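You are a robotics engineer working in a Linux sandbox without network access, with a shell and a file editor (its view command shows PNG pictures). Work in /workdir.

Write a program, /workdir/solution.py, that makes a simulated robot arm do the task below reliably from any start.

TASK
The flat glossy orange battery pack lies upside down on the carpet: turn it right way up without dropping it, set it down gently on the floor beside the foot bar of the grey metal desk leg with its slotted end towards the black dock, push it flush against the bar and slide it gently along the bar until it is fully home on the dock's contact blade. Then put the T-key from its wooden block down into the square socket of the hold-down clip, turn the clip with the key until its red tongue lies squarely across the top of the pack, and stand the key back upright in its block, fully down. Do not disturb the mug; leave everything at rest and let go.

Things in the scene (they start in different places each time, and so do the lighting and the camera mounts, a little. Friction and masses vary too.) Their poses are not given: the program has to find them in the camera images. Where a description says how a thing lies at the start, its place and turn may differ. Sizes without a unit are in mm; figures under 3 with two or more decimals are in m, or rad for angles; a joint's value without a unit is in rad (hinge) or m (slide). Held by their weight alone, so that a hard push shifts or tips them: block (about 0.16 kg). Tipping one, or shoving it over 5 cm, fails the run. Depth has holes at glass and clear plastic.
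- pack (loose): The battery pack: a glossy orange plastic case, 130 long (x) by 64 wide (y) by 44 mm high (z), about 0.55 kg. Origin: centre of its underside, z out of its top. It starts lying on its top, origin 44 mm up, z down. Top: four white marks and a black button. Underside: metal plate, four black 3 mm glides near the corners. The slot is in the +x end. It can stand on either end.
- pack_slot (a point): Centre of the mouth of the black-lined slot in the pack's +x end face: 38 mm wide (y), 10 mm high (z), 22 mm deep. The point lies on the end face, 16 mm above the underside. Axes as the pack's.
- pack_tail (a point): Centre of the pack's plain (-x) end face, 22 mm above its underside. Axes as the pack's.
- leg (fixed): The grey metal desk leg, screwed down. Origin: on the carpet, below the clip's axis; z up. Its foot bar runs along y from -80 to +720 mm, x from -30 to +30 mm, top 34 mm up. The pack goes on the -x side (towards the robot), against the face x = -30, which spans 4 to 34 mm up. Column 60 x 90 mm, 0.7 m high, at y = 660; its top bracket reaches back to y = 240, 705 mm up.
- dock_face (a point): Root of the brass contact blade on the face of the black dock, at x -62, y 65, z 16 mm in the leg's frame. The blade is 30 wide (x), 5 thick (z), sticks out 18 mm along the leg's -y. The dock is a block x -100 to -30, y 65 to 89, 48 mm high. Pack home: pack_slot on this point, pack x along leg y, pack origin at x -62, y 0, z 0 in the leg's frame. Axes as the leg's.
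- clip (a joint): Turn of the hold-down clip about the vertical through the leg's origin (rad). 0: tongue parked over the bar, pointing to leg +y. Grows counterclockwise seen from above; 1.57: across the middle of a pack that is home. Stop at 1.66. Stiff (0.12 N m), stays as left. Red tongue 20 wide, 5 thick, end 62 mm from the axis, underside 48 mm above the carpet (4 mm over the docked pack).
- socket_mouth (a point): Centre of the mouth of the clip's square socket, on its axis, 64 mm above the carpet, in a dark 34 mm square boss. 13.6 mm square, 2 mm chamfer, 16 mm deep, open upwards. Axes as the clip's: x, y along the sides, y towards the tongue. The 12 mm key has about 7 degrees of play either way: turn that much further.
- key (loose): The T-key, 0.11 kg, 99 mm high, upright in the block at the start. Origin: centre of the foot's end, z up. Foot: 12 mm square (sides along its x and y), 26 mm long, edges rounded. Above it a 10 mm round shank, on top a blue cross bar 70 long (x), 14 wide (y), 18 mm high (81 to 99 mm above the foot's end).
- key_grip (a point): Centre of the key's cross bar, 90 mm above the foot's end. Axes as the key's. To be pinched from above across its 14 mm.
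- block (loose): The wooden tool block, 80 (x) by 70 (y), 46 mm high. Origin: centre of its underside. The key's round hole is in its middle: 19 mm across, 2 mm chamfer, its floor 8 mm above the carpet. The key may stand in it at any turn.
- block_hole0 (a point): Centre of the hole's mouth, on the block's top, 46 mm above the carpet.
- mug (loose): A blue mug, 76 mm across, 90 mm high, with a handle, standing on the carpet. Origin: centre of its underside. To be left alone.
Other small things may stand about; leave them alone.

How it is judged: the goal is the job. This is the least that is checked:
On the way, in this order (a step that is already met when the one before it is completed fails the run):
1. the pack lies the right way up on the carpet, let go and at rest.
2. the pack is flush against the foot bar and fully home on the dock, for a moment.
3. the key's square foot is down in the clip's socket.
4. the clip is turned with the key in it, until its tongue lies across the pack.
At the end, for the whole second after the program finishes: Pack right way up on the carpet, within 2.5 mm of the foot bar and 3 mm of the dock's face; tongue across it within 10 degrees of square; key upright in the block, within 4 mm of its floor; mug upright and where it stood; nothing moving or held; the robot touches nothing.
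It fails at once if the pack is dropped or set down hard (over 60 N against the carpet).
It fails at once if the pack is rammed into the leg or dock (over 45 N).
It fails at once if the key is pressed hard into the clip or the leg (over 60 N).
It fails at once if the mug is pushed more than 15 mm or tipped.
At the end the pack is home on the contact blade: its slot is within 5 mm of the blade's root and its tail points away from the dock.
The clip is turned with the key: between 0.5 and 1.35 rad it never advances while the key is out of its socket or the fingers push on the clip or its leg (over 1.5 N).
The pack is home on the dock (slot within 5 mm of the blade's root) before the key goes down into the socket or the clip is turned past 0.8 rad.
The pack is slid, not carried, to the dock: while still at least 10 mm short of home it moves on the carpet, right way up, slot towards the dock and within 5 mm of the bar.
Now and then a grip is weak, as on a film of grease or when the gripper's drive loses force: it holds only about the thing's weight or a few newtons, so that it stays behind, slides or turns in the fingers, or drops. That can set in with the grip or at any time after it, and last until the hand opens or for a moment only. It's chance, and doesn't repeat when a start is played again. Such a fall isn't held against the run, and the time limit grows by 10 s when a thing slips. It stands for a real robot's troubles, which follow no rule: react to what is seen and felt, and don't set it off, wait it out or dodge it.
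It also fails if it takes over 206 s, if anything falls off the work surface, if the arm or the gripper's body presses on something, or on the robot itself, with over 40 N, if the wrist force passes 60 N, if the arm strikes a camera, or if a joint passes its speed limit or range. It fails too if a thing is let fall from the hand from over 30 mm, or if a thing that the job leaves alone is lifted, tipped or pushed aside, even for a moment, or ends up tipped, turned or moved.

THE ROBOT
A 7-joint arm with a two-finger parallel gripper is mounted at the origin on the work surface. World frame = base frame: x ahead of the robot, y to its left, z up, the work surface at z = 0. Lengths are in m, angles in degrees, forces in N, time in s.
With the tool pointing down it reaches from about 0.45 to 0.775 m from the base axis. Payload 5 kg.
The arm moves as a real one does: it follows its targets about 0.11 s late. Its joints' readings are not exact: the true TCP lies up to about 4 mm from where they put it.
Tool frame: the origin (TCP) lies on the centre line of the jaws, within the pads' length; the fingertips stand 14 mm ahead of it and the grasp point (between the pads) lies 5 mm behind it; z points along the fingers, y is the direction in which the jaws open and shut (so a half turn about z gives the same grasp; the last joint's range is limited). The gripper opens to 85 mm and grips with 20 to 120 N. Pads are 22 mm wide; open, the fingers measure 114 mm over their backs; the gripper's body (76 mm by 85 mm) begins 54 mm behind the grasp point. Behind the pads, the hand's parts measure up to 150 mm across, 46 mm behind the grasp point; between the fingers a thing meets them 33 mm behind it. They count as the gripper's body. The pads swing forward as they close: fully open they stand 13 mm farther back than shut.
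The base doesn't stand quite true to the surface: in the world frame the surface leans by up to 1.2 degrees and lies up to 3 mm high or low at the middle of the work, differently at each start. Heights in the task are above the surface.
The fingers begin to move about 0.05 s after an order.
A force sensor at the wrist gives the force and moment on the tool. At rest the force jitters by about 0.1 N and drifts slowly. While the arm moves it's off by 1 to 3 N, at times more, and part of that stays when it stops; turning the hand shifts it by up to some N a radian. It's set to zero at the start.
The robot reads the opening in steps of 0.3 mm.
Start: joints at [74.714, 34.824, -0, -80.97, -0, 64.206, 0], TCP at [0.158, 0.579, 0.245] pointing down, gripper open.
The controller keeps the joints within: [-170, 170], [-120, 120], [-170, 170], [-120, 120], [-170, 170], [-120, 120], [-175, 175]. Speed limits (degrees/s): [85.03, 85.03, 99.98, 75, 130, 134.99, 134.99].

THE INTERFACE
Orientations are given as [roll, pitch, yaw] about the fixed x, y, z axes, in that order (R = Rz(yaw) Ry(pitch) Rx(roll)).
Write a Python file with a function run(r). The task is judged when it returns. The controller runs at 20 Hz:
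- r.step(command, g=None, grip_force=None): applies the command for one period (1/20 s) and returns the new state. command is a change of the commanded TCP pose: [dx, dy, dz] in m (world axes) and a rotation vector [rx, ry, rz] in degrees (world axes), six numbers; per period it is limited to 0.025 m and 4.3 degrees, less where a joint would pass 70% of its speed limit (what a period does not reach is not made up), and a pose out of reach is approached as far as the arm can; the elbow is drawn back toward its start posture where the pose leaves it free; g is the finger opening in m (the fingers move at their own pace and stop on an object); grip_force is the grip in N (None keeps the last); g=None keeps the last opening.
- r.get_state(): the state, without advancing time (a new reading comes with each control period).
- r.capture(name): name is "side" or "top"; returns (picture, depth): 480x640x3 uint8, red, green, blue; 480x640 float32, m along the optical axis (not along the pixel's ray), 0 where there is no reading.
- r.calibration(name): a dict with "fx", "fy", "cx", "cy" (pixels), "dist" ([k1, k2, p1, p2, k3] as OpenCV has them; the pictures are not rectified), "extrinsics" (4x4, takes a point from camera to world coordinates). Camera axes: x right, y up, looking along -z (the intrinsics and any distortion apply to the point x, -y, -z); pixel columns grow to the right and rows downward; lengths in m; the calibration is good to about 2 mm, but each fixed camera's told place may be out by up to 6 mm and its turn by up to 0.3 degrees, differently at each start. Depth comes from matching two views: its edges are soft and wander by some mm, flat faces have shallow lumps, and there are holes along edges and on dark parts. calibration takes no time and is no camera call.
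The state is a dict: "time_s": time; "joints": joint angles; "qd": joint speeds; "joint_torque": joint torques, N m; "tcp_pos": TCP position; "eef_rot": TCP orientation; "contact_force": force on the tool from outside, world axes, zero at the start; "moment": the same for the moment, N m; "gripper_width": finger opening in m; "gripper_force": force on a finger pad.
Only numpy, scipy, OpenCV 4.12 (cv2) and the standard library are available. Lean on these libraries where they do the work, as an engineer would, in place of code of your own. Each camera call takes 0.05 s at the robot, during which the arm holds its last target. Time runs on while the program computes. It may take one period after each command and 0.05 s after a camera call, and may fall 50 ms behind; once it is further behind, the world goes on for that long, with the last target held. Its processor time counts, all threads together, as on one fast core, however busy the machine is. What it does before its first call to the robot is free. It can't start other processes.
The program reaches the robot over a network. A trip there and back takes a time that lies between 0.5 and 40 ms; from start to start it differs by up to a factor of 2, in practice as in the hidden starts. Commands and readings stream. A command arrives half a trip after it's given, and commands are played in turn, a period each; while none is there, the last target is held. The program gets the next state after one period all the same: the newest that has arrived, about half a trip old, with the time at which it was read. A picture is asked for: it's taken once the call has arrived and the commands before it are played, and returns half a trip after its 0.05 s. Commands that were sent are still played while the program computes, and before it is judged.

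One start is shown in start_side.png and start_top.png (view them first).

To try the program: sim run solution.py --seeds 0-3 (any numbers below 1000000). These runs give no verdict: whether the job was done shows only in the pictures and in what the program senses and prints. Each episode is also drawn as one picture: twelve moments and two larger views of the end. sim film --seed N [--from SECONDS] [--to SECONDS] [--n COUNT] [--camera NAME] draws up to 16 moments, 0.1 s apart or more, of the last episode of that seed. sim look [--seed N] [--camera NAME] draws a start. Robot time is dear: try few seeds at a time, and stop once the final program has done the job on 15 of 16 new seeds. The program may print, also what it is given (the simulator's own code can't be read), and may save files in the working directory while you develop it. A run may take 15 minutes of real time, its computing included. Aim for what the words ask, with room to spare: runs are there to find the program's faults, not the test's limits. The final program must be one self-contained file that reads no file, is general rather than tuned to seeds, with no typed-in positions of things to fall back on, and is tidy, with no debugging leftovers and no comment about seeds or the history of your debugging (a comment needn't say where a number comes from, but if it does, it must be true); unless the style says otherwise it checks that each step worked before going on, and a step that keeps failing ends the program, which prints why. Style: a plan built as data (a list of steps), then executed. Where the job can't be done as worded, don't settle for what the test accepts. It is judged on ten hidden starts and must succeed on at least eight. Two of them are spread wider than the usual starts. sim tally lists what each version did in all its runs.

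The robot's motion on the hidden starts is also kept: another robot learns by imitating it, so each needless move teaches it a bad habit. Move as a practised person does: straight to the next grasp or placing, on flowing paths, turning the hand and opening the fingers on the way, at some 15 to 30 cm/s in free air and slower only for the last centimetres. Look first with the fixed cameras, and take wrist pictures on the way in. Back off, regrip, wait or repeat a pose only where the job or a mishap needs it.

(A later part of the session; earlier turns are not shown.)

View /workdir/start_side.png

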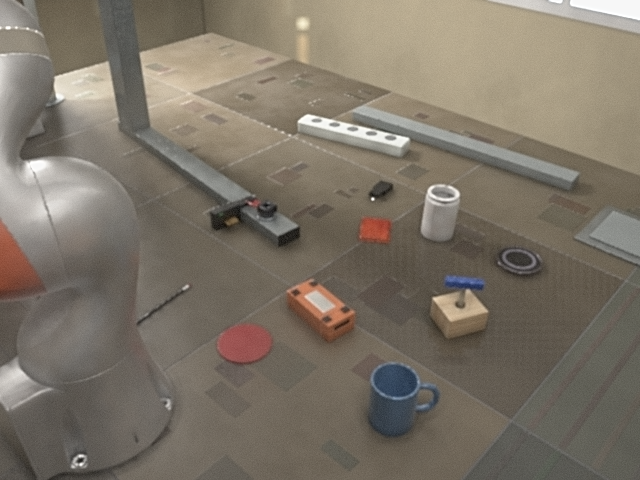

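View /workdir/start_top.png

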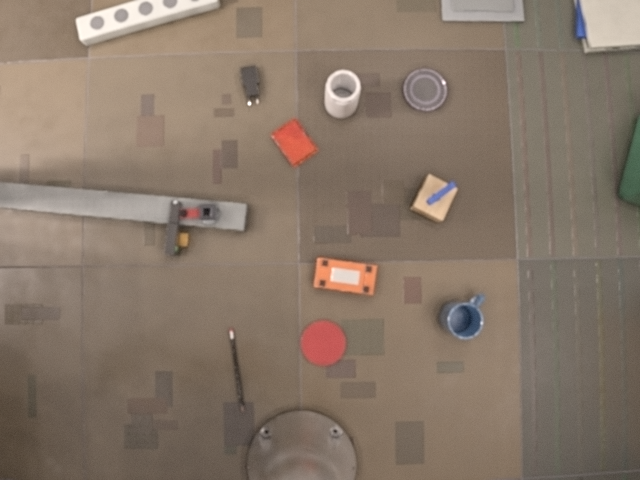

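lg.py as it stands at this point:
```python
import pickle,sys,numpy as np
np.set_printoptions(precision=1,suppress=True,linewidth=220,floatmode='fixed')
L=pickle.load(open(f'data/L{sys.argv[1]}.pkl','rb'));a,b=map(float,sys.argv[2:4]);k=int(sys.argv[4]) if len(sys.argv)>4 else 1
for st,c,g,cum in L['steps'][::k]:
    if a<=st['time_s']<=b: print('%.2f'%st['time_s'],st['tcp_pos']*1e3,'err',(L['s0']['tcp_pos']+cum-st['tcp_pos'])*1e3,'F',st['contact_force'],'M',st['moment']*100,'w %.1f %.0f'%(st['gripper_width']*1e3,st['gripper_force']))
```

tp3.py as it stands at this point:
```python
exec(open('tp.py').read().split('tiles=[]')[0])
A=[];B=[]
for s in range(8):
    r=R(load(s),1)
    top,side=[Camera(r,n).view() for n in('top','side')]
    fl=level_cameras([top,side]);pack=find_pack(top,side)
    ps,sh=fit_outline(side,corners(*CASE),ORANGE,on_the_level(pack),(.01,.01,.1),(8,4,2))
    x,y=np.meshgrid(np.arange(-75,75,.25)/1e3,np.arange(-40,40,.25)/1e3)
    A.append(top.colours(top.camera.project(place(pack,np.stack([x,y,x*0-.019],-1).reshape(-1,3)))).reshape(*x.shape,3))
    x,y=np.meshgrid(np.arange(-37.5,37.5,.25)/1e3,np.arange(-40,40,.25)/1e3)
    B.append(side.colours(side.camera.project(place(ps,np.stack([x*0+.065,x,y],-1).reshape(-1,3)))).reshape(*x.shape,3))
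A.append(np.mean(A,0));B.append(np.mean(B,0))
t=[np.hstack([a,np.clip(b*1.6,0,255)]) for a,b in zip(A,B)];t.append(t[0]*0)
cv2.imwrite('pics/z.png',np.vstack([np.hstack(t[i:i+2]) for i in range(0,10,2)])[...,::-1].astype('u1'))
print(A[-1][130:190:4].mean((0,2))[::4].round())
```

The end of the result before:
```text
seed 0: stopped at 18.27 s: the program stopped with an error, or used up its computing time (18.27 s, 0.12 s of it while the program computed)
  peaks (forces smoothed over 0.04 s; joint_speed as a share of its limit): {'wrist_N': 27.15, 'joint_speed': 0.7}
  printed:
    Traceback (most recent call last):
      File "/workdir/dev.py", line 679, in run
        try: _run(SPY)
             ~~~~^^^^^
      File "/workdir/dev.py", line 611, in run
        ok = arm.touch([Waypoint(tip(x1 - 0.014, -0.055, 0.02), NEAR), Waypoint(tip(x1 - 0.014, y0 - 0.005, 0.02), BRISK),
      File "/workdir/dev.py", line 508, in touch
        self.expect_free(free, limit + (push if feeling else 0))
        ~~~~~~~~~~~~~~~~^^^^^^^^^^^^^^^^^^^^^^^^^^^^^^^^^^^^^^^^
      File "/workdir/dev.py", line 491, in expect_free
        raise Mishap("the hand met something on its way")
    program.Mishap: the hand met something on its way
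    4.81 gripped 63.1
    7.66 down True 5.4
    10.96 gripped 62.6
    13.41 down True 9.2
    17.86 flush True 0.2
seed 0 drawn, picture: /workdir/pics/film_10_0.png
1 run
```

```bash
cd /workdir; python3 lg.py 0 4.4 8.3 | cut -c1-120; python3 lg.py 0 8.3 10.5 3;  python3 lg.py 0 10.5 13.8;python3 lg.py 0 13.8 16 3; python3 lg.py 0 16 19
cat > sn.py <<'E'
import pickle,sys,cv2,numpy as np
L=pickle.load(open(f'data/L{sys.argv[1]}.pkl','rb'));t=[]
for n,tcp,pack,leg,tf,sf,top,side in L['snaps']:
    if len(sys.argv)>2 and n not in sys.argv[2:]: continue
    im=np.hstack([top[130:290,140:460],side[130:310,170:490][10:170]])[...,::-1]
    im=cv2.resize(im,None,fx=3,fy=3,interpolation=cv2.INTER_CUBIC);cv2.putText(im,n,(5,25),0,1,(0,255,255),2);t.append(im)
cv2.imwrite('pics/z.png',np.vstack(t))
E
python3 sn.py 0
```

View /workdir/pics/z.png

```text
4.41 [542.6 -48.7  23.0] err [ 0.1 -0.0 -0.1] F [-0.6 -0.5 -1.8] M [63.0 -1.9 -0.9] w 82.9 0
4.46 [542.6 -48.6  22.9] err [ 0.1 -0.1  0.0] F [-0.6 -0.4 -1.6] M [63.2 -2.1 -0.8] w 76.6 0
4.51 [542.6 -48.6  22.9] err [ 0.0 -0.1 -0.0] F [-0.6 -0.6 -1.7] M [63.4 -2.2 -0.6] w 69.7 0
4.56 [542.6 -48.7  23.0] err [ 0.1 -0.0 -0.0] F [-0.2 -0.5  9.7] M [-51.8  43.8 -19.7] w 63.7 22
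4.61 [542.6 -48.7  23.1] err [ 0.1 -0.0 -0.1] F [-1.9  0.2  2.8] M [ 23.0  26.7 -16.6] w 63.7 22
4.66 [542.6 -48.8  23.1] err [ 0.1  0.0 -0.1] F [-2.0  0.4  3.1] M [ 28.1  30.5 -20.2] w 63.7 22
4.71 [542.6 -48.7  23.1] err [0.1 0.0 0.1] F [-2.3  2.1  6.7] M [ 18.5  40.6 -25.1] w 63.4 42
4.76 [542.6 -48.7  23.2] err [ 0.1 -0.0  0.4] F [-2.2  1.7  5.6] M [ 24.5  38.5 -24.1] w 63.4 64
4.81 [542.7 -48.7  23.4] err [-0.0 -0.0  0.5] F [-1.3  0.4  0.1] M [ 63.6  17.6 -14.4] w 63.1 87
4.86 [542.6 -48.7  23.4] err [ 0.1 -0.1  0.7] F [-0.7 -1.0 -4.8] M [93.5 -1.3 -0.6] w 63.1 88
4.91 [542.6 -48.6  23.6] err [ 0.1 -0.1  1.4] F [-0.5 -0.7 -5.7] M [121.7  -3.5  -1.1] w 63.1 88
4.96 [542.6 -48.6  23.9] err [-0.0  0.1  3.3] F [-0.7 -0.3 -6.7] M [142.7  -5.3  -1.2] w 63.1 88
5.01 [542.5 -48.6  24.7] err [-0.3  0.8  6.2] F [-0.4 -0.7 -7.3] M [144.5  -5.1  -1.1] w 63.1 88
5.06 [542.3 -48.3  26.4] err [-0.8  2.0  9.6] F [-0.8 -0.5 -8.2] M [147.5  -4.1  -1.3] w 63.1 88
5.11 [542.1 -47.5  29.5] err [-1.8  3.7 12.6] F [-1.0 -0.3 -8.6] M [144.7  -8.0   1.2] w 63.1 88
5.16 [541.3 -46.3  33.8] err [-2.8  5.9 14.7] F [-1.3 -0.7 -9.2] M [139.6  -7.3   1.3] w 63.1 88
5.21 [540.3 -44.1  39.1] err [-3.8  7.8 15.7] F [ 0.1 -0.9 -8.0] M [132.6  -8.0   1.9] w 63.1 88
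5.26 [538.8 -41.0  45.0] err [-4.6  9.1 15.9] F [ 0.1 -0.6 -6.5] M [123.3  -7.3   1.9] w 63.1 88
5.31 [536.8 -37.4  51.1] err [-5.1  9.9 15.9] F [ 0.2 -0.8 -7.0] M [113.4  -6.8   0.9] w 63.1 88
5.36 [534.6 -33.3  57.2] err [-5.3 10.2 15.7] F [-0.4  0.4 -5.4] M [102.7  -4.6   0.1] w 63.1 88
5.41 [532.2 -29.1  63.2] err [-5.2 10.0 15.2] F [-1.2  1.1 -6.7] M [91.7 -3.2 -0.2] w 63.1 88
5.46 [529.8 -25.0  69.1] err [-5.1  9.4 14.1] F [-1.3 -0.2 -4.5] M [79.4 -1.4 -0.5] w 63.1 88
5.51 [527.5 -21.1  74.6] err [-4.9  8.8 13.0] F [-1.1 -0.9 -4.1] M [67.1 -0.5 -0.5] w 63.1 88
5.56 [525.3 -17.4  79.7] err [-4.6  8.2 11.8] F [-0.4  0.1 -3.4] M [55.6  0.4 -0.0] w 63.1 88
5.61 [523.2 -14.0  84.3] err [-4.4  7.7 10.8] F [-0.6  0.4 -4.1] M [44.4  1.7 -0.0] w 63.1 88
5.66 [521.2 -10.9  88.5] err [-4.2  7.2  9.9] F [-0.3  0.4 -4.2] M [33.1  2.3 -0.4] w 63.1 88
5.71 [519.3  -8.0  92.3] err [-4.1  6.7  9.0] F [-0.2 -1.0 -3.6] M [23.7  3.0  0.0] w 63.1 88
5.76 [517.5  -5.3  95.8] err [-4.0  6.4  8.3] F [-0.4 -0.8 -3.9] M [14.3  4.2  0.1] w 63.1 88
5.81 [515.6  -2.7  99.0] err [-3.9  6.1  7.8] F [-0.0 -0.3 -3.8] M [4.7 4.9 0.2] w 63.1 88
5.86 [513.9  -0.2 101.9] err [-3.8  5.9  7.2] F [-0.6 -0.5 -4.3] M [-5.2  6.2  0.4] w 63.1 88
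5.91 [512.2   2.2 104.6] err [-3.8  5.7  6.8] F [-0.1 -0.5 -3.8] M [-14.6   6.4   0.3] w 63.1 88
5.96 [510.4   4.5 107.2] err [-3.8  5.5  6.3] F [ 0.2  0.2 -3.7] M [-24.0   7.3   0.1] w 63.1 88
6.01 [508.7   6.7 109.5] err [-3.9  5.5  5.9] F [-0.3  0.6 -3.3] M [-32.4   7.9   0.4] w 63.1 88
6.06 [507.0   8.9 111.6] err [-3.9  5.4  5.5] F [-0.0  0.2 -3.8] M [-41.0   8.7   0.3] w 63.1 88
6.11 [505.2  11.0 113.6] err [-3.9  5.3  5.2] F [-0.3  0.2 -3.6] M [-50.4  10.1   0.6] w 63.1 88
6.16 [503.5  13.1 115.4] err [-4.0  5.3  4.7] F [-0.9  0.0 -3.3] M [-57.8  11.4   0.8] w 63.1 88
6.21 [501.7  15.2 117.0] err [-4.1  5.3  4.4] F [-1.0 -0.5 -3.1] M [-67.2  11.0   0.9] w 63.1 88
6.26 [499.9  17.3 118.5] err [-4.3  5.4  4.0] F [-1.3 -0.7 -3.1] M [-76.0  12.4   0.9] w 63.1 88
6.31 [498.1  19.4 119.9] err [-4.4  5.4  3.5] F [-1.2 -0.8 -3.3] M [-84.5  14.0   0.8] w 63.1 88
6.36 [496.2  21.5 121.0] err [-4.6  5.5  3.0] F [-0.5 -0.4 -3.1] M [-92.6  14.4   1.4] w 63.1 88
6.41 [494.2  23.7 121.9] err [-4.8  5.6  2.5] F [-0.5 -0.2 -3.1] M [-101.8   15.8    0.8] w 63.1 88
6.46 [492.1  25.8 122.6] err [-5.0  5.8  2.0] F [-0.4 -0.5 -3.3] M [-110.3   15.9    2.0] w 63.1 88
6.51 [490.0  28.1 123.1] err [-5.3  6.1  1.3] F [-1.7 -0.9 -2.9] M [-119.1   17.3    0.5] w 63.1 88
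6.56 [487.8  30.5 123.4] err [-5.6  6.2  0.6] F [-1.7 -1.7 -2.7] M [-127.6   18.7    1.3] w 63.1 88
6.61 [485.4  32.9 123.3] err [-5.2  5.8  0.0] F [-0.8 -0.9 -2.4] M [-136.2   20.4    2.1] w 63.1 88
6.66 [483.0  35.3 122.9] err [-4.3  4.9 -0.4] F [ 0.5 -1.0 -3.0] M [-146.1   24.1    4.0] w 63.1 88
6.71 [480.9  37.2 122.4] err [-3.0  3.8 -0.6] F [-0.1 -1.2 -2.8] M [-154.1   26.0    5.2] w 63.1 88
6.76 [479.4  38.8 121.8] err [-1.9  2.6 -0.6] F [-1.3 -1.4 -3.5] M [-159.7   28.1    7.1] w 63.1 88
6.81 [478.3  39.9 121.2] err [-0.9  1.7 -0.6] F [-1.0 -1.6 -3.8] M [-163.5   28.4    6.7] w 63.1 88
6.86 [477.7  40.5 120.7] err [-0.4  1.0 -0.7] F [-0.7 -1.1 -3.1] M [-164.6   27.4    4.7] w 63.1 88
6.91 [477.5  40.9 120.1] err [-0.1  0.7 -0.8] F [-1.0 -0.7 -2.8] M [-164.7   25.9    3.5] w 63.1 88
6.96 [477.4  41.1 119.6] err [-0.1  0.5 -0.8] F [-0.7 -0.8 -2.6] M [-164.3   25.8    3.2] w 63.1 88
7.01 [477.4  41.2 119.1] err [-0.1  0.3 -0.9] F [-0.6 -0.9 -2.4] M [-164.4   25.1    2.2] w 63.1 88
7.06 [477.4  41.2 118.5] err [-0.0  0.4 -0.9] F [-0.6 -0.8 -2.5] M [-165.2   25.3    2.1] w 63.1 88
7.11 [477.4  41.2 117.9] err [-0.1  0.4 -1.0] F [-0.6 -0.6 -2.4] M [-164.8   25.3    2.3] w 63.1 88
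7.16 [477.4  41.3 117.3] err [-0.1  0.3 -0.9] F [-0.4 -0.4 -2.1] M [-164.9   25.3    2.2] w 63.1 88
7.21 [477.4  41.2 116.7] err [-0.1  0.3 -1.0] F [-0.6 -0.7 -2.4] M [-164.8   25.0    1.7] w 63.1 88
7.26 [477.4  41.3 116.1] err [-0.0  0.3 -1.0] F [-0.5 -0.6 -2.7] M [-164.9   24.7    1.9] w 63.1 88
7.31 [477.4  41.3 115.5] err [-0.1  0.4 -1.0] F [-0.3 -0.7 -2.6] M [-165.3   24.6    1.7] w 63.1 88
7.36 [477.4  41.3 114.9] err [-0.1  0.4 -1.0] F [-0.3 -0.9 -2.5] M [-165.0   25.5    2.5] w 63.1 88
7.41 [477.4  41.3 114.3] err [-0.1  0.3 -0.9] F [-0.6 -0.7 -2.5] M [-166.1   24.5    2.5] w 63.1 88
7.46 [477.4  41.4 113.9] err [-0.0  0.2 -1.2] F [-2.4 -3.8 14.3] M [ 45.7 -17.3  16.0] w 63.1 90
7.51 [477.4  41.6 113.8] err [-0.0 -0.2  0.2] F [-4.7 -7.6 28.7] M [206.0 -26.4  38.6] w 63.1 91
7.56 [477.4  41.7 113.8] err [-0.1 -0.2  0.1] F [-4.9 -8.3 28.6] M [188.7 -14.3  43.1] w 63.1 92
7.61 [477.4  41.5 113.9] err [ 0.0 -0.1  0.1] F [-4.1 -5.5 18.0] M [74.0 12.6 41.4] w 63.1 91
7.66 [477.4  41.4 113.9] err [-0.1  0.0 -0.0] F [-3.4 -4.2 14.7] M [44.9 10.1 34.0] w 63.1 90
7.86 [477.4  41.4 114.0] err [-0.0  0.1 -0.0] F [-2.9 -3.8 13.5] M [34.6  5.1 29.0] w 63.1 90
7.91 [477.4  41.3 113.8] err [-0.1  0.1  0.1] F [-0.7 -0.5  2.1] M [-87.7  15.3   2.2] w 65.4 0
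7.96 [477.4  41.3 113.6] err [-0.0  0.2  0.3] F [-0.4 -0.8  2.1] M [-86.1  14.8   2.2] w 72.3 0
8.01 [477.4  41.2 113.6] err [-0.1  0.2  0.3] F [-0.4 -1.0  2.3] M [-85.5  14.2   1.5] w 78.9 0
8.06 [477.4  41.2 113.6] err [-0.1  0.2  0.3] F [-0.3 -0.8  2.1] M [-86.0  14.2   2.2] w 80.1 0
8.11 [477.4  41.2 113.6] err [-0.0  0.2  0.3] F [-0.2 -0.8  2.1] M [-85.8  14.5   1.8] w 80.1 0
8.16 [477.4  41.2 113.6] err [-0.0  0.2  0.3] F [-0.3 -0.8  2.2] M [-85.4  14.5   1.9] w 80.1 0
8.21 [477.4  41.3 113.6] err [-0.0  0.2  0.4] F [-0.3 -0.8  2.3] M [-85.8  13.8   2.0] w 80.1 0
8.26 [477.4  41.2 113.6] err [-0.0  0.2  0.5] F [-0.2 -1.0  2.3] M [-85.7  14.2   1.6] w 82.4 0
8.41 [477.3  41.2 113.7] err [0.1 0.6 2.1] F [-0.7 -1.8  1.2] M [-89.9  15.1   2.0] w 85.0 0
8.56 [477.1  41.5 115.3] err [0.4 0.7 3.6] F [-0.6 -2.0  1.3] M [-81.4  14.3   1.7] w 85.0 0
8.71 [477.0  42.1 118.4] err [0.5 0.6 4.0] F [-0.4 -1.2  2.9] M [-63.8  10.4   1.6] w 85.0 0
8.86 [477.1  42.7 121.4] err [0.5 0.5 3.6] F [-0.8 -0.0  0.7] M [-48.9   7.6   0.3] w 85.0 0
9.01 [477.2  43.1 124.1] err [0.5 0.4 3.1] F [-0.2  0.1  1.8] M [-36.4   6.9   0.9] w 85.0 0
9.16 [477.3  43.4 126.4] err [0.4 0.4 2.6] F [-0.1  0.2  0.9] M [-24.5   4.0   0.6] w 85.0 0
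9.31 [477.4  43.7 127.9] err [0.4 0.4 1.6] F [-0.4 -0.4  0.2] M [-13.2   2.5   0.1] w 85.0 0
9.46 [477.5  44.1 128.2] err [0.4 0.4 0.2] F [-0.5 -0.3  0.6] M [-2.6  0.8 -0.2] w 85.0 0
9.61 [477.5  44.4 126.7] err [ 0.4  0.5 -0.9] F [ 0.6 -0.4  1.1] M [10.0 -1.5  0.4] w 85.0 0
9.76 [477.5  44.8 124.1] err [ 0.4  0.6 -1.4] F [-0.0 -0.3 -0.2] M [23.7 -3.5 -0.3] w 85.0 0
9.91 [477.6  45.2 120.8] err [ 0.4  0.7 -1.8] F [-0.7  0.1 -1.1] M [37.4 -5.5 -0.2] w 85.0 0
10.06 [477.7  45.6 116.9] err [ 0.4  0.9 -2.3] F [-0.3  0.4 -0.7] M [53.6 -8.5 -0.1] w 85.0 0
10.21 [477.8  46.2 112.5] err [ 0.3  0.8 -1.9] F [-1.3  0.3 -1.7] M [ 73.5 -10.7   0.3] w 85.0 0
10.36 [477.9  47.0 108.9] err [ 0.2  0.3 -0.1] F [-0.5 -0.4 -3.3] M [ 90.5 -13.4  -0.8] w 85.0 0
10.51 [477.9  47.3 107.7] err [0.2 0.0 1.0] F [-0.4 -0.8 -2.6] M [ 92.2 -13.6  -0.2] w 85.0 0
10.56 [477.9  47.2 107.7] err [0.2 0.1 1.0] F [-0.5 -1.0 -2.3] M [ 90.6 -13.5   0.3] w 82.7 0
10.61 [478.0  47.2 107.7] err [0.1 0.1 1.0] F [-0.6 -1.2 -2.1] M [ 89.8 -13.6  -0.4] w 76.1 0
10.66 [478.0  47.2 107.7] err [0.1 0.2 0.9] F [-0.4 -1.3 -1.9] M [ 89.8 -13.6  -0.0] w 69.5 0
10.71 [478.1  47.1 107.9] err [0.0 0.2 0.8] F [1.0 1.3 2.9] M [ 37.8 -15.6   9.4] w 63.7 26
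10.76 [478.0  47.2 107.9] err [0.1 0.2 0.8] F [-0.5 -0.0  0.7] M [ 66.0 -15.4  -0.8] w 63.7 26
10.81 [478.0  47.1 107.9] err [0.1 0.2 0.8] F [-0.6 -0.0  0.3] M [ 73.3 -13.5  -1.8] w 63.7 26
10.86 [478.1  47.2 108.0] err [0.0 0.2 1.0] F [-0.3  1.2  2.2] M [68.2 -2.4 -7.2] w 63.4 46
10.91 [478.1  47.2 108.1] err [0.0 0.2 1.2] F [-0.3  1.6  2.0] M [ 77.3  -0.7 -10.3] w 62.9 66
10.96 [478.1  47.2 108.2] err [0.0 0.1 1.4] F [ 0.3 -0.1 -2.9] M [125.4 -22.8   4.2] w 62.6 87
11.01 [478.0  47.3 108.2] err [0.1 0.1 1.6] F [-0.6 -1.2 -6.9] M [172.7 -25.4  -0.6] w 62.6 87
11.06 [478.1  47.2 108.4] err [0.1 0.1 2.3] F [-0.5 -1.2 -6.8] M [173.4 -25.3  -0.8] w 62.6 87
11.11 [478.0  47.2 108.7] err [0.1 0.2 3.9] F [-0.6 -1.3 -7.3] M [175.3 -25.5  -0.6] w 62.6 87
11.16 [478.0  47.2 109.5] err [0.2 0.5 6.0] F [-1.0 -0.8 -7.9] M [178.0 -25.6  -1.0] w 62.6 88
11.21 [477.9  47.3 111.0] err [0.4 1.2 7.9] F [-1.1 -0.5 -8.7] M [180.0 -25.2  -2.0] w 62.6 88
11.26 [477.9  47.7 113.3] err [0.6 2.0 8.8] F [-0.9 -1.1 -8.1] M [177.7 -25.3  -0.8] w 62.6 88
11.31 [478.1  48.3 116.2] err [0.7 3.0 8.2] F [-0.8 -1.3 -7.8] M [172.2 -25.0  -0.9] w 62.6 88
11.36 [478.2  49.4 119.1] err [0.8 4.0 6.5] F [-0.7 -0.9 -7.3] M [162.9 -23.8  -0.5] w 62.6 88
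11.41 [478.5  50.8 121.5] err [0.9 4.8 4.5] F [ 0.0 -1.3 -7.7] M [154.5 -22.8  -0.1] w 62.6 88
11.46 [478.7  52.6 123.1] err [1.0 5.3 2.7] F [-0.0 -0.7 -6.8] M [144.9 -22.4  -0.2] w 62.6 88
11.51 [479.0  54.6 124.0] err [1.0 5.7 1.3] F [-0.3 -0.5 -7.0] M [135.7 -20.5   0.4] w 62.6 88
11.56 [479.2  56.8 124.1] err [1.1 5.9 0.1] F [-0.9 -0.6 -5.4] M [125.3 -19.1  -0.4] w 62.6 88
11.61 [479.5  59.1 123.7] err [ 1.1  6.2 -1.0] F [-0.9 -0.8 -5.4] M [113.9 -17.0  -0.6] w 62.6 88
11.66 [479.8  61.5 122.9] err [ 1.2  6.3 -2.1] F [-0.2 -0.9 -4.6] M [102.4 -15.4   0.5] w 62.6 88
11.71 [480.1  63.9 121.6] err [ 1.3  6.5 -3.1] F [-0.7 -0.6 -4.8] M [ 90.2 -14.3  -0.2] w 62.6 88
11.76 [480.4  66.5 119.8] err [ 1.4  6.7 -4.1] F [-0.1 -0.8 -4.6] M [ 77.1 -11.6  -0.5] w 62.6 88
11.81 [480.6  69.2 117.6] err [ 1.5  6.8 -5.1] F [-0.9 -0.5 -4.5] M [64.2 -9.5 -0.0] w 62.6 88
11.86 [481.0  71.9 115.1] err [ 1.5  7.0 -6.0] F [-1.4 -0.9 -4.3] M [51.6 -8.1 -0.2] w 62.6 88
11.91 [481.3  74.7 112.1] err [ 1.6  7.1 -6.8] F [ 0.4 -0.3 -4.0] M [37.9 -6.0 -0.7] w 62.6 88
11.96 [481.6  77.4 108.9] err [ 1.6  7.2 -7.4] F [ 0.6 -0.6 -5.0] M [25.0 -4.7  0.3] w 62.6 88
12.01 [481.9  80.2 105.6] err [ 1.7  7.2 -7.8] F [-0.6 -0.8 -5.3] M [11.7 -2.2  0.3] w 62.6 88
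12.06 [482.3  82.9 102.1] err [ 1.7  7.1 -8.0] F [-0.5  0.4 -5.1] M [ 0.9 -1.0 -0.2] w 62.6 88
12.11 [482.6  85.5  98.5] err [ 1.7  7.1 -8.0] F [-0.2 -0.4 -4.6] M [-10.7   1.1   0.4] w 62.6 88
12.16 [483.0  88.1  95.0] err [ 1.6  6.9 -8.0] F [-0.2 -0.0 -5.2] M [-21.9   3.3   0.2] w 62.6 88
12.21 [483.3  90.6  91.4] err [ 1.7  6.8 -7.9] F [-0.3 -0.9 -3.9] M [-31.5   4.4   0.2] w 62.6 88
12.26 [483.6  93.0  87.8] err [ 1.6  6.7 -7.8] F [-0.5  1.0 -4.3] M [-41.2   6.0   0.3] w 62.6 88
12.31 [484.0  95.4  84.3] err [ 1.6  6.7 -7.7] F [-0.1 -0.2 -4.2] M [-50.3   6.8   0.5] w 62.6 88
12.36 [484.3  97.8  80.8] err [ 1.5  6.6 -7.7] F [ 0.2  0.7 -4.7] M [-59.2   8.4   0.8] w 62.6 88
12.41 [484.6 100.1  77.4] err [ 1.5  6.6 -7.7] F [-1.0  0.6 -4.3] M [-67.5  10.1   0.9] w 62.6 88
12.46 [485.0 102.4  73.9] err [ 1.5  6.7 -7.8] F [-1.1  0.5 -3.2] M [-75.3  11.0   0.6] w 62.6 88
12.51 [485.3 104.8  70.5] err [ 1.5  6.8 -7.9] F [-0.8  1.1 -4.3] M [-83.0  11.7   0.5] w 62.6 88
12.56 [485.6 107.2  67.0] err [ 1.5  6.9 -8.1] F [-0.3  1.0 -3.6] M [-90.1  13.0   0.6] w 62.6 88
12.61 [486.0 109.6  63.4] err [ 1.4  7.1 -8.4] F [-0.7  0.9 -3.4] M [-97.1  13.1   0.6] w 62.6 88
12.66 [486.3 112.1  59.7] err [ 1.5  7.4 -8.7] F [-0.4 -0.6 -3.2] M [-104.9   15.4    1.3] w 62.6 88
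12.71 [486.6 114.7  55.8] err [ 1.6  7.6 -9.1] F [-0.8 -1.0 -3.0] M [-110.9   16.1    1.5] w 62.6 88
12.76 [487.0 117.3  51.9] err [ 1.5  6.8 -8.2] F [-0.9 -0.3 -2.9] M [-117.7   17.2    1.9] w 62.6 88
12.81 [487.2 119.8  47.9] err [ 1.3  5.2 -6.1] F [-0.9 -0.3 -4.4] M [-126.9   19.4    2.1] w 62.6 88
12.86 [487.6 121.7  44.7] err [ 1.0  3.8 -4.0] F [-0.9 -0.7 -5.1] M [-133.7   19.5    1.7] w 62.6 88
12.91 [487.8 123.0  42.5] err [ 0.8  2.5 -2.4] F [-0.5 -0.7 -5.0] M [-136.0   20.5    1.2] w 62.6 88
12.96 [488.0 123.8  41.0] err [ 0.6  1.8 -1.5] F [-0.3 -0.6 -3.8] M [-136.8   20.1    1.3] w 62.6 88
13.01 [488.1 124.2  40.2] err [ 0.5  1.4 -1.3] F [-0.3 -0.7 -3.6] M [-135.6   19.8    1.1] w 62.6 88
13.06 [488.2 124.4  39.5] err [ 0.4  1.2 -1.2] F [-0.3 -0.2 -3.3] M [-135.4   20.1    1.1] w 62.6 88
13.11 [488.2 124.5  38.9] err [ 0.4  1.0 -1.2] F [-0.3 -0.0 -3.3] M [-135.2   19.7    0.9] w 62.6 88
13.16 [488.2 124.6  38.3] err [ 0.4  1.0 -1.2] F [-0.3 -0.3 -3.0] M [-135.0   19.8    0.9] w 62.6 88
13.21 [488.3 124.7  37.7] err [ 0.3  0.9 -1.3] F [-0.7 -1.4  0.5] M [-84.1   9.2   3.4] w 62.6 88
13.26 [488.3 124.7  37.2] err [0.0 0.0 0.6] F [-1.3 -2.5  4.3] M [-30.0   0.3   8.0] w 62.6 89
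13.31 [488.3 124.6  37.0] err [-0.0  0.1  0.8] F [0.7 1.0 3.2] M [ 34.4 -33.9 -10.7] w 62.6 89
13.36 [488.1 124.2  37.3] err [0.1 0.4 0.4] F [0.1 1.0 1.8] M [-10.3 -13.3  -2.0] w 62.6 89
13.41 [488.0 124.0  37.5] err [0.2 0.7 0.2] F [-0.1  0.6  0.5] M [-40.1  -4.2   0.3] w 62.6 89
13.61 [488.0 123.9  37.6] err [0.3 0.8 0.1] F [-0.2  0.9 -0.0] M [-51.5  -0.5   2.0] w 62.6 89
13.66 [487.9 123.9  37.6] err [0.3 0.8 0.1] F [-0.8 -0.3  1.8] M [-60.7  12.6   2.6] w 65.1 0
13.71 [488.0 123.8  37.6] err [0.3 0.9 0.1] F [-0.5 -0.3  1.7] M [-61.7  10.7   1.5] w 71.8 0
13.76 [487.9 123.8  37.6] err [0.3 0.9 0.1] F [-0.5 -0.3  1.7] M [-61.7  10.3   1.3] w 78.6 0
13.81 [488.0 123.8  37.6] err [0.3 0.9 0.1] F [-0.6 -0.2  1.6] M [-61.4  10.8   1.0] w 80.1 0
13.96 [488.0 123.8  37.6] err [0.2 0.8 0.3] F [-0.6 -0.2  1.7] M [-61.6  10.3   1.1] w 80.1 0
14.11 [487.8 123.2  38.5] err [-0.1 -2.8  5.2] F [-0.4  0.3  1.3] M [-61.4  10.8   1.1] w 80.1 0
14.26 [487.0 117.4  46.8] err [-0.9 -8.9 13.7] F [-0.2  0.1  0.0] M [-60.6  10.1   1.2] w 80.1 0
14.41 [485.5 105.2  63.9] err [-2.4 -6.8 14.3] F [ 0.5 -1.2  1.3] M [-64.0   8.9   0.4] w 80.1 0
14.56 [481.3  98.5  79.6] err [-6.7  8.8  7.2] F [ 0.5 -3.5  1.3] M [-71.9   7.4  -1.7] w 77.5 0
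14.71 [472.7 108.9  86.3] err [-5.9 11.9  2.2] F [-0.6 -0.1  2.0] M [-48.6   9.1   1.9] w 56.5 0
14.86 [465.1 122.2  88.2] err [-4.9 10.6  1.2] F [-1.1 -0.2  0.4] M [-39.6   7.4   1.2] w 33.6 0
15.01 [458.7 134.0  89.2] err [-4.4  9.7  0.9] F [-0.9 -0.5  0.5] M [-31.3   5.3   0.6] w 10.3 0
15.16 [452.7 144.8  89.9] err [-4.3  9.4  0.5] F [-1.1  0.5  0.5] M [-25.6   4.5   0.5] w 0.0 0
15.31 [447.0 155.4  90.0] err [-4.6  9.9 -1.1] F [-1.1  0.1  0.1] M [-16.3   2.9   0.7] w 0.0 0
15.46 [441.0 166.5  86.9] err [ -3.8   8.2 -10.5] F [0.1 0.8 2.0] M [-7.5  2.1 -0.0] w 0.0 0
15.61 [437.1 174.4  71.9] err [ -0.3   1.6 -17.8] F [0.2 1.2 0.8] M [ 5.0  2.6 -0.5] w 0.0 0
15.76 [436.8 175.3  51.0] err [  2.3   0.6 -11.3] F [ 0.2  0.2 -0.9] M [-0.9  2.2  0.1] w 0.0 0
15.91 [439.8 174.9  39.3] err [ 4.7  0.3 -2.0] F [-0.4  0.6 -1.3] M [-1.3  3.0 -0.2] w 0.0 0
16.01 [443.3 174.4  37.5] err [ 5.1  0.2 -0.2] F [-0.7  0.2  0.3] M [-0.9  1.1 -0.4] w 0.0 0
16.06 [445.3 174.1  37.3] err [ 5.2  0.2 -0.0] F [-0.0 -0.1  0.0] M [-1.4  0.9  0.5] w 0.0 0
16.11 [447.2 173.9  37.2] err [5.2 0.2 0.1] F [-0.3  0.1  0.2] M [-1.5  1.1 -0.4] w 0.0 0
16.16 [449.3 173.6  37.2] err [5.1 0.2 0.0] F [-0.4  0.1  0.2] M [-1.6  1.1  0.0] w 0.0 0
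16.21 [451.1 173.4  37.2] err [5.3 0.2 0.1] F [-2.8 -0.2  1.4] M [ 6.0 42.2  1.0] w -0.0 1
16.26 [453.1 173.1  37.2] err [5.3 0.1 0.1] F [-2.3  0.3  1.5] M [ 5.0 39.0  0.3] w -0.0 1
16.31 [455.1 172.8  37.2] err [5.2 0.2 0.1] F [-2.5  0.0  1.8] M [ 5.5 38.8 -0.1] w -0.0 1
16.36 [457.0 172.5  37.1] err [4.9 0.3 0.1] F [-2.2  0.0  1.8] M [ 5.0 38.4  0.1] w -0.0 1
16.41 [458.9 172.2  37.1] err [4.4 0.3 0.1] F [-2.8  0.1  2.2] M [ 4.5 38.9 -0.0] w -0.0 1
16.46 [460.6 172.0  37.1] err [3.8 0.4 0.1] F [-2.5  0.2  2.3] M [ 4.7 37.7  0.1] w -0.0 1
16.51 [462.1 171.8  37.1] err [3.0 0.5 0.1] F [-2.2  0.7  2.2] M [ 3.9 37.0 -0.5] w -0.0 1
16.56 [463.4 171.6  37.1] err [2.4 0.6 0.1] F [-2.5  0.3  2.1] M [ 4.0 38.4 -0.7] w -0.0 1
16.61 [464.3 171.5  37.1] err [2.0 0.7 0.1] F [-2.3  0.4  2.1] M [ 4.8 38.9 -1.1] w -0.0 1
16.66 [465.0 171.4  37.1] err [1.8 0.6 0.1] F [-2.6  0.5  2.4] M [ 4.1 40.5 -0.2] w -0.0 1
16.71 [465.6 171.3  37.1] err [1.7 0.7 0.1] F [-2.7  0.7  2.4] M [ 4.6 41.8 -0.2] w -0.0 1
16.76 [466.1 171.3  37.1] err [1.6 0.7 0.1] F [-2.8  0.7  2.4] M [ 4.7 41.8 -0.7] w -0.0 1
16.81 [466.6 171.2  37.1] err [1.6 0.7 0.1] F [-2.7  0.6  2.5] M [ 4.4 42.1 -0.6] w -0.0 1
16.86 [467.1 171.1  37.1] err [1.7 0.7 0.1] F [-2.6  0.3  2.7] M [ 5.0 42.4  0.1] w -0.0 1
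16.91 [467.6 171.0  37.1] err [1.7 0.7 0.1] F [-2.5  0.4  2.5] M [ 4.1 42.1 -0.4] w -0.0 1
16.96 [468.1 171.0  37.1] err [1.7 0.7 0.1] F [-2.8  0.3  2.6] M [ 4.0 42.1 -0.4] w -0.0 1
17.01 [468.6 170.9  37.1] err [1.7 0.6 0.1] F [-2.6  0.2  2.6] M [ 3.8 42.4 -0.3] w -0.0 1
17.06 [469.1 170.8  37.1] err [1.7 0.7 0.1] F [-2.6  0.3  2.9] M [ 4.7 42.5 -0.6] w -0.0 1
17.11 [469.6 170.8  37.1] err [1.7 0.7 0.1] F [-2.7  0.6  3.1] M [ 4.0 43.2 -0.9] w -0.0 1
17.16 [470.1 170.7  37.1] err [1.7 0.7 0.1] F [-2.9  0.7  3.0] M [ 4.1 43.2 -0.3] w -0.0 1
17.21 [470.6 170.6  37.1] err [1.7 0.7 0.1] F [-2.7  0.4  2.5] M [ 4.2 43.4 -0.2] w -0.0 1
17.26 [471.1 170.6  37.1] err [1.6 0.6 0.1] F [-2.8  0.4  2.9] M [ 4.4 43.4  0.2] w -0.0 1
17.31 [471.6 170.5  37.1] err [1.7 0.7 0.1] F [-3.0  0.4  2.6] M [ 4.5 43.3 -0.3] w -0.0 1
17.36 [472.1 170.5  37.1] err [1.6 0.6 0.0] F [-3.0  0.2  2.8] M [ 4.0 44.1 -0.7] w -0.0 1
17.41 [472.6 170.4  37.1] err [1.7 0.7 0.1] F [-2.8  0.4  2.6] M [ 4.1 44.4 -0.0] w -0.0 1
17.46 [472.9 170.3  37.0] err [1.8 0.7 0.1] F [-5.6 -0.6  4.8] M [-15.3  95.1  -2.0] w -0.0 3
17.51 [473.3 170.2  37.0] err [1.9 0.7 0.1] F [-6.4 -1.2  6.1] M [-26.1 108.8  -2.6] w -0.0 3
17.56 [473.8 170.1  37.0] err [1.9 0.8 0.1] F [-7.0 -1.3  6.4] M [-29.2 116.3  -1.4] w -0.0 3
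17.61 [474.2 169.9  37.0] err [2.0 0.8 0.1] F [-7.3 -1.2  7.1] M [-30.9 125.0  -0.9] w -0.0 3
17.66 [474.6 169.9  37.0] err [2.1 0.8 0.1] F [-13.0  -0.2  10.9] M [ -8.1 229.0   1.4] w -0.0 6
17.71 [474.6 169.8  37.0] err [-0.0  0.1  0.1] F [-17.9   0.1  14.9] M [  2.0 316.1   2.4] w -0.0 9
17.76 [474.6 169.8  37.0] err [-0.0  0.1  0.0] F [-14.5   3.2  14.4] M [ 58.5 260.5   5.1] w -0.0 8
17.81 [474.3 169.7  37.0] err [0.3 0.2 0.1] F [-6.7  5.4  6.5] M [101.6 111.2   7.2] w -0.0 3
17.86 [474.2 169.5  37.0] err [0.4 0.4 0.0] F [-3.4  3.8  2.2] M [68.1 53.0  4.6] w -0.0 2
18.06 [474.2 169.2  36.9] err [0.3 0.7 0.1] F [-2.1  2.5  0.6] M [46.1 32.0  3.8] w -0.0 1
18.11 [474.1 169.1  36.9] err [0.0 0.7 0.1] F [-1.9  2.3  0.6] M [39.3 28.9  3.1] w -0.0 1
18.16 [474.1 169.2  36.9] err [-0.8  0.6  0.1] F [-1.0  1.0 -0.0] M [15.2 12.6  1.1] w -0.0 0
18.21 [473.8 169.1  36.9] err [-2.0  0.5  0.1] F [-0.4  0.0 -0.3] M [-1.3 -1.1  0.1] w -0.0 0
18.26 [473.1 168.9  36.9] err [0.8 0.2 0.0] F [-0.2 -0.1 -0.2] M [-1.7 -0.1  0.2] w 0.0 0
```

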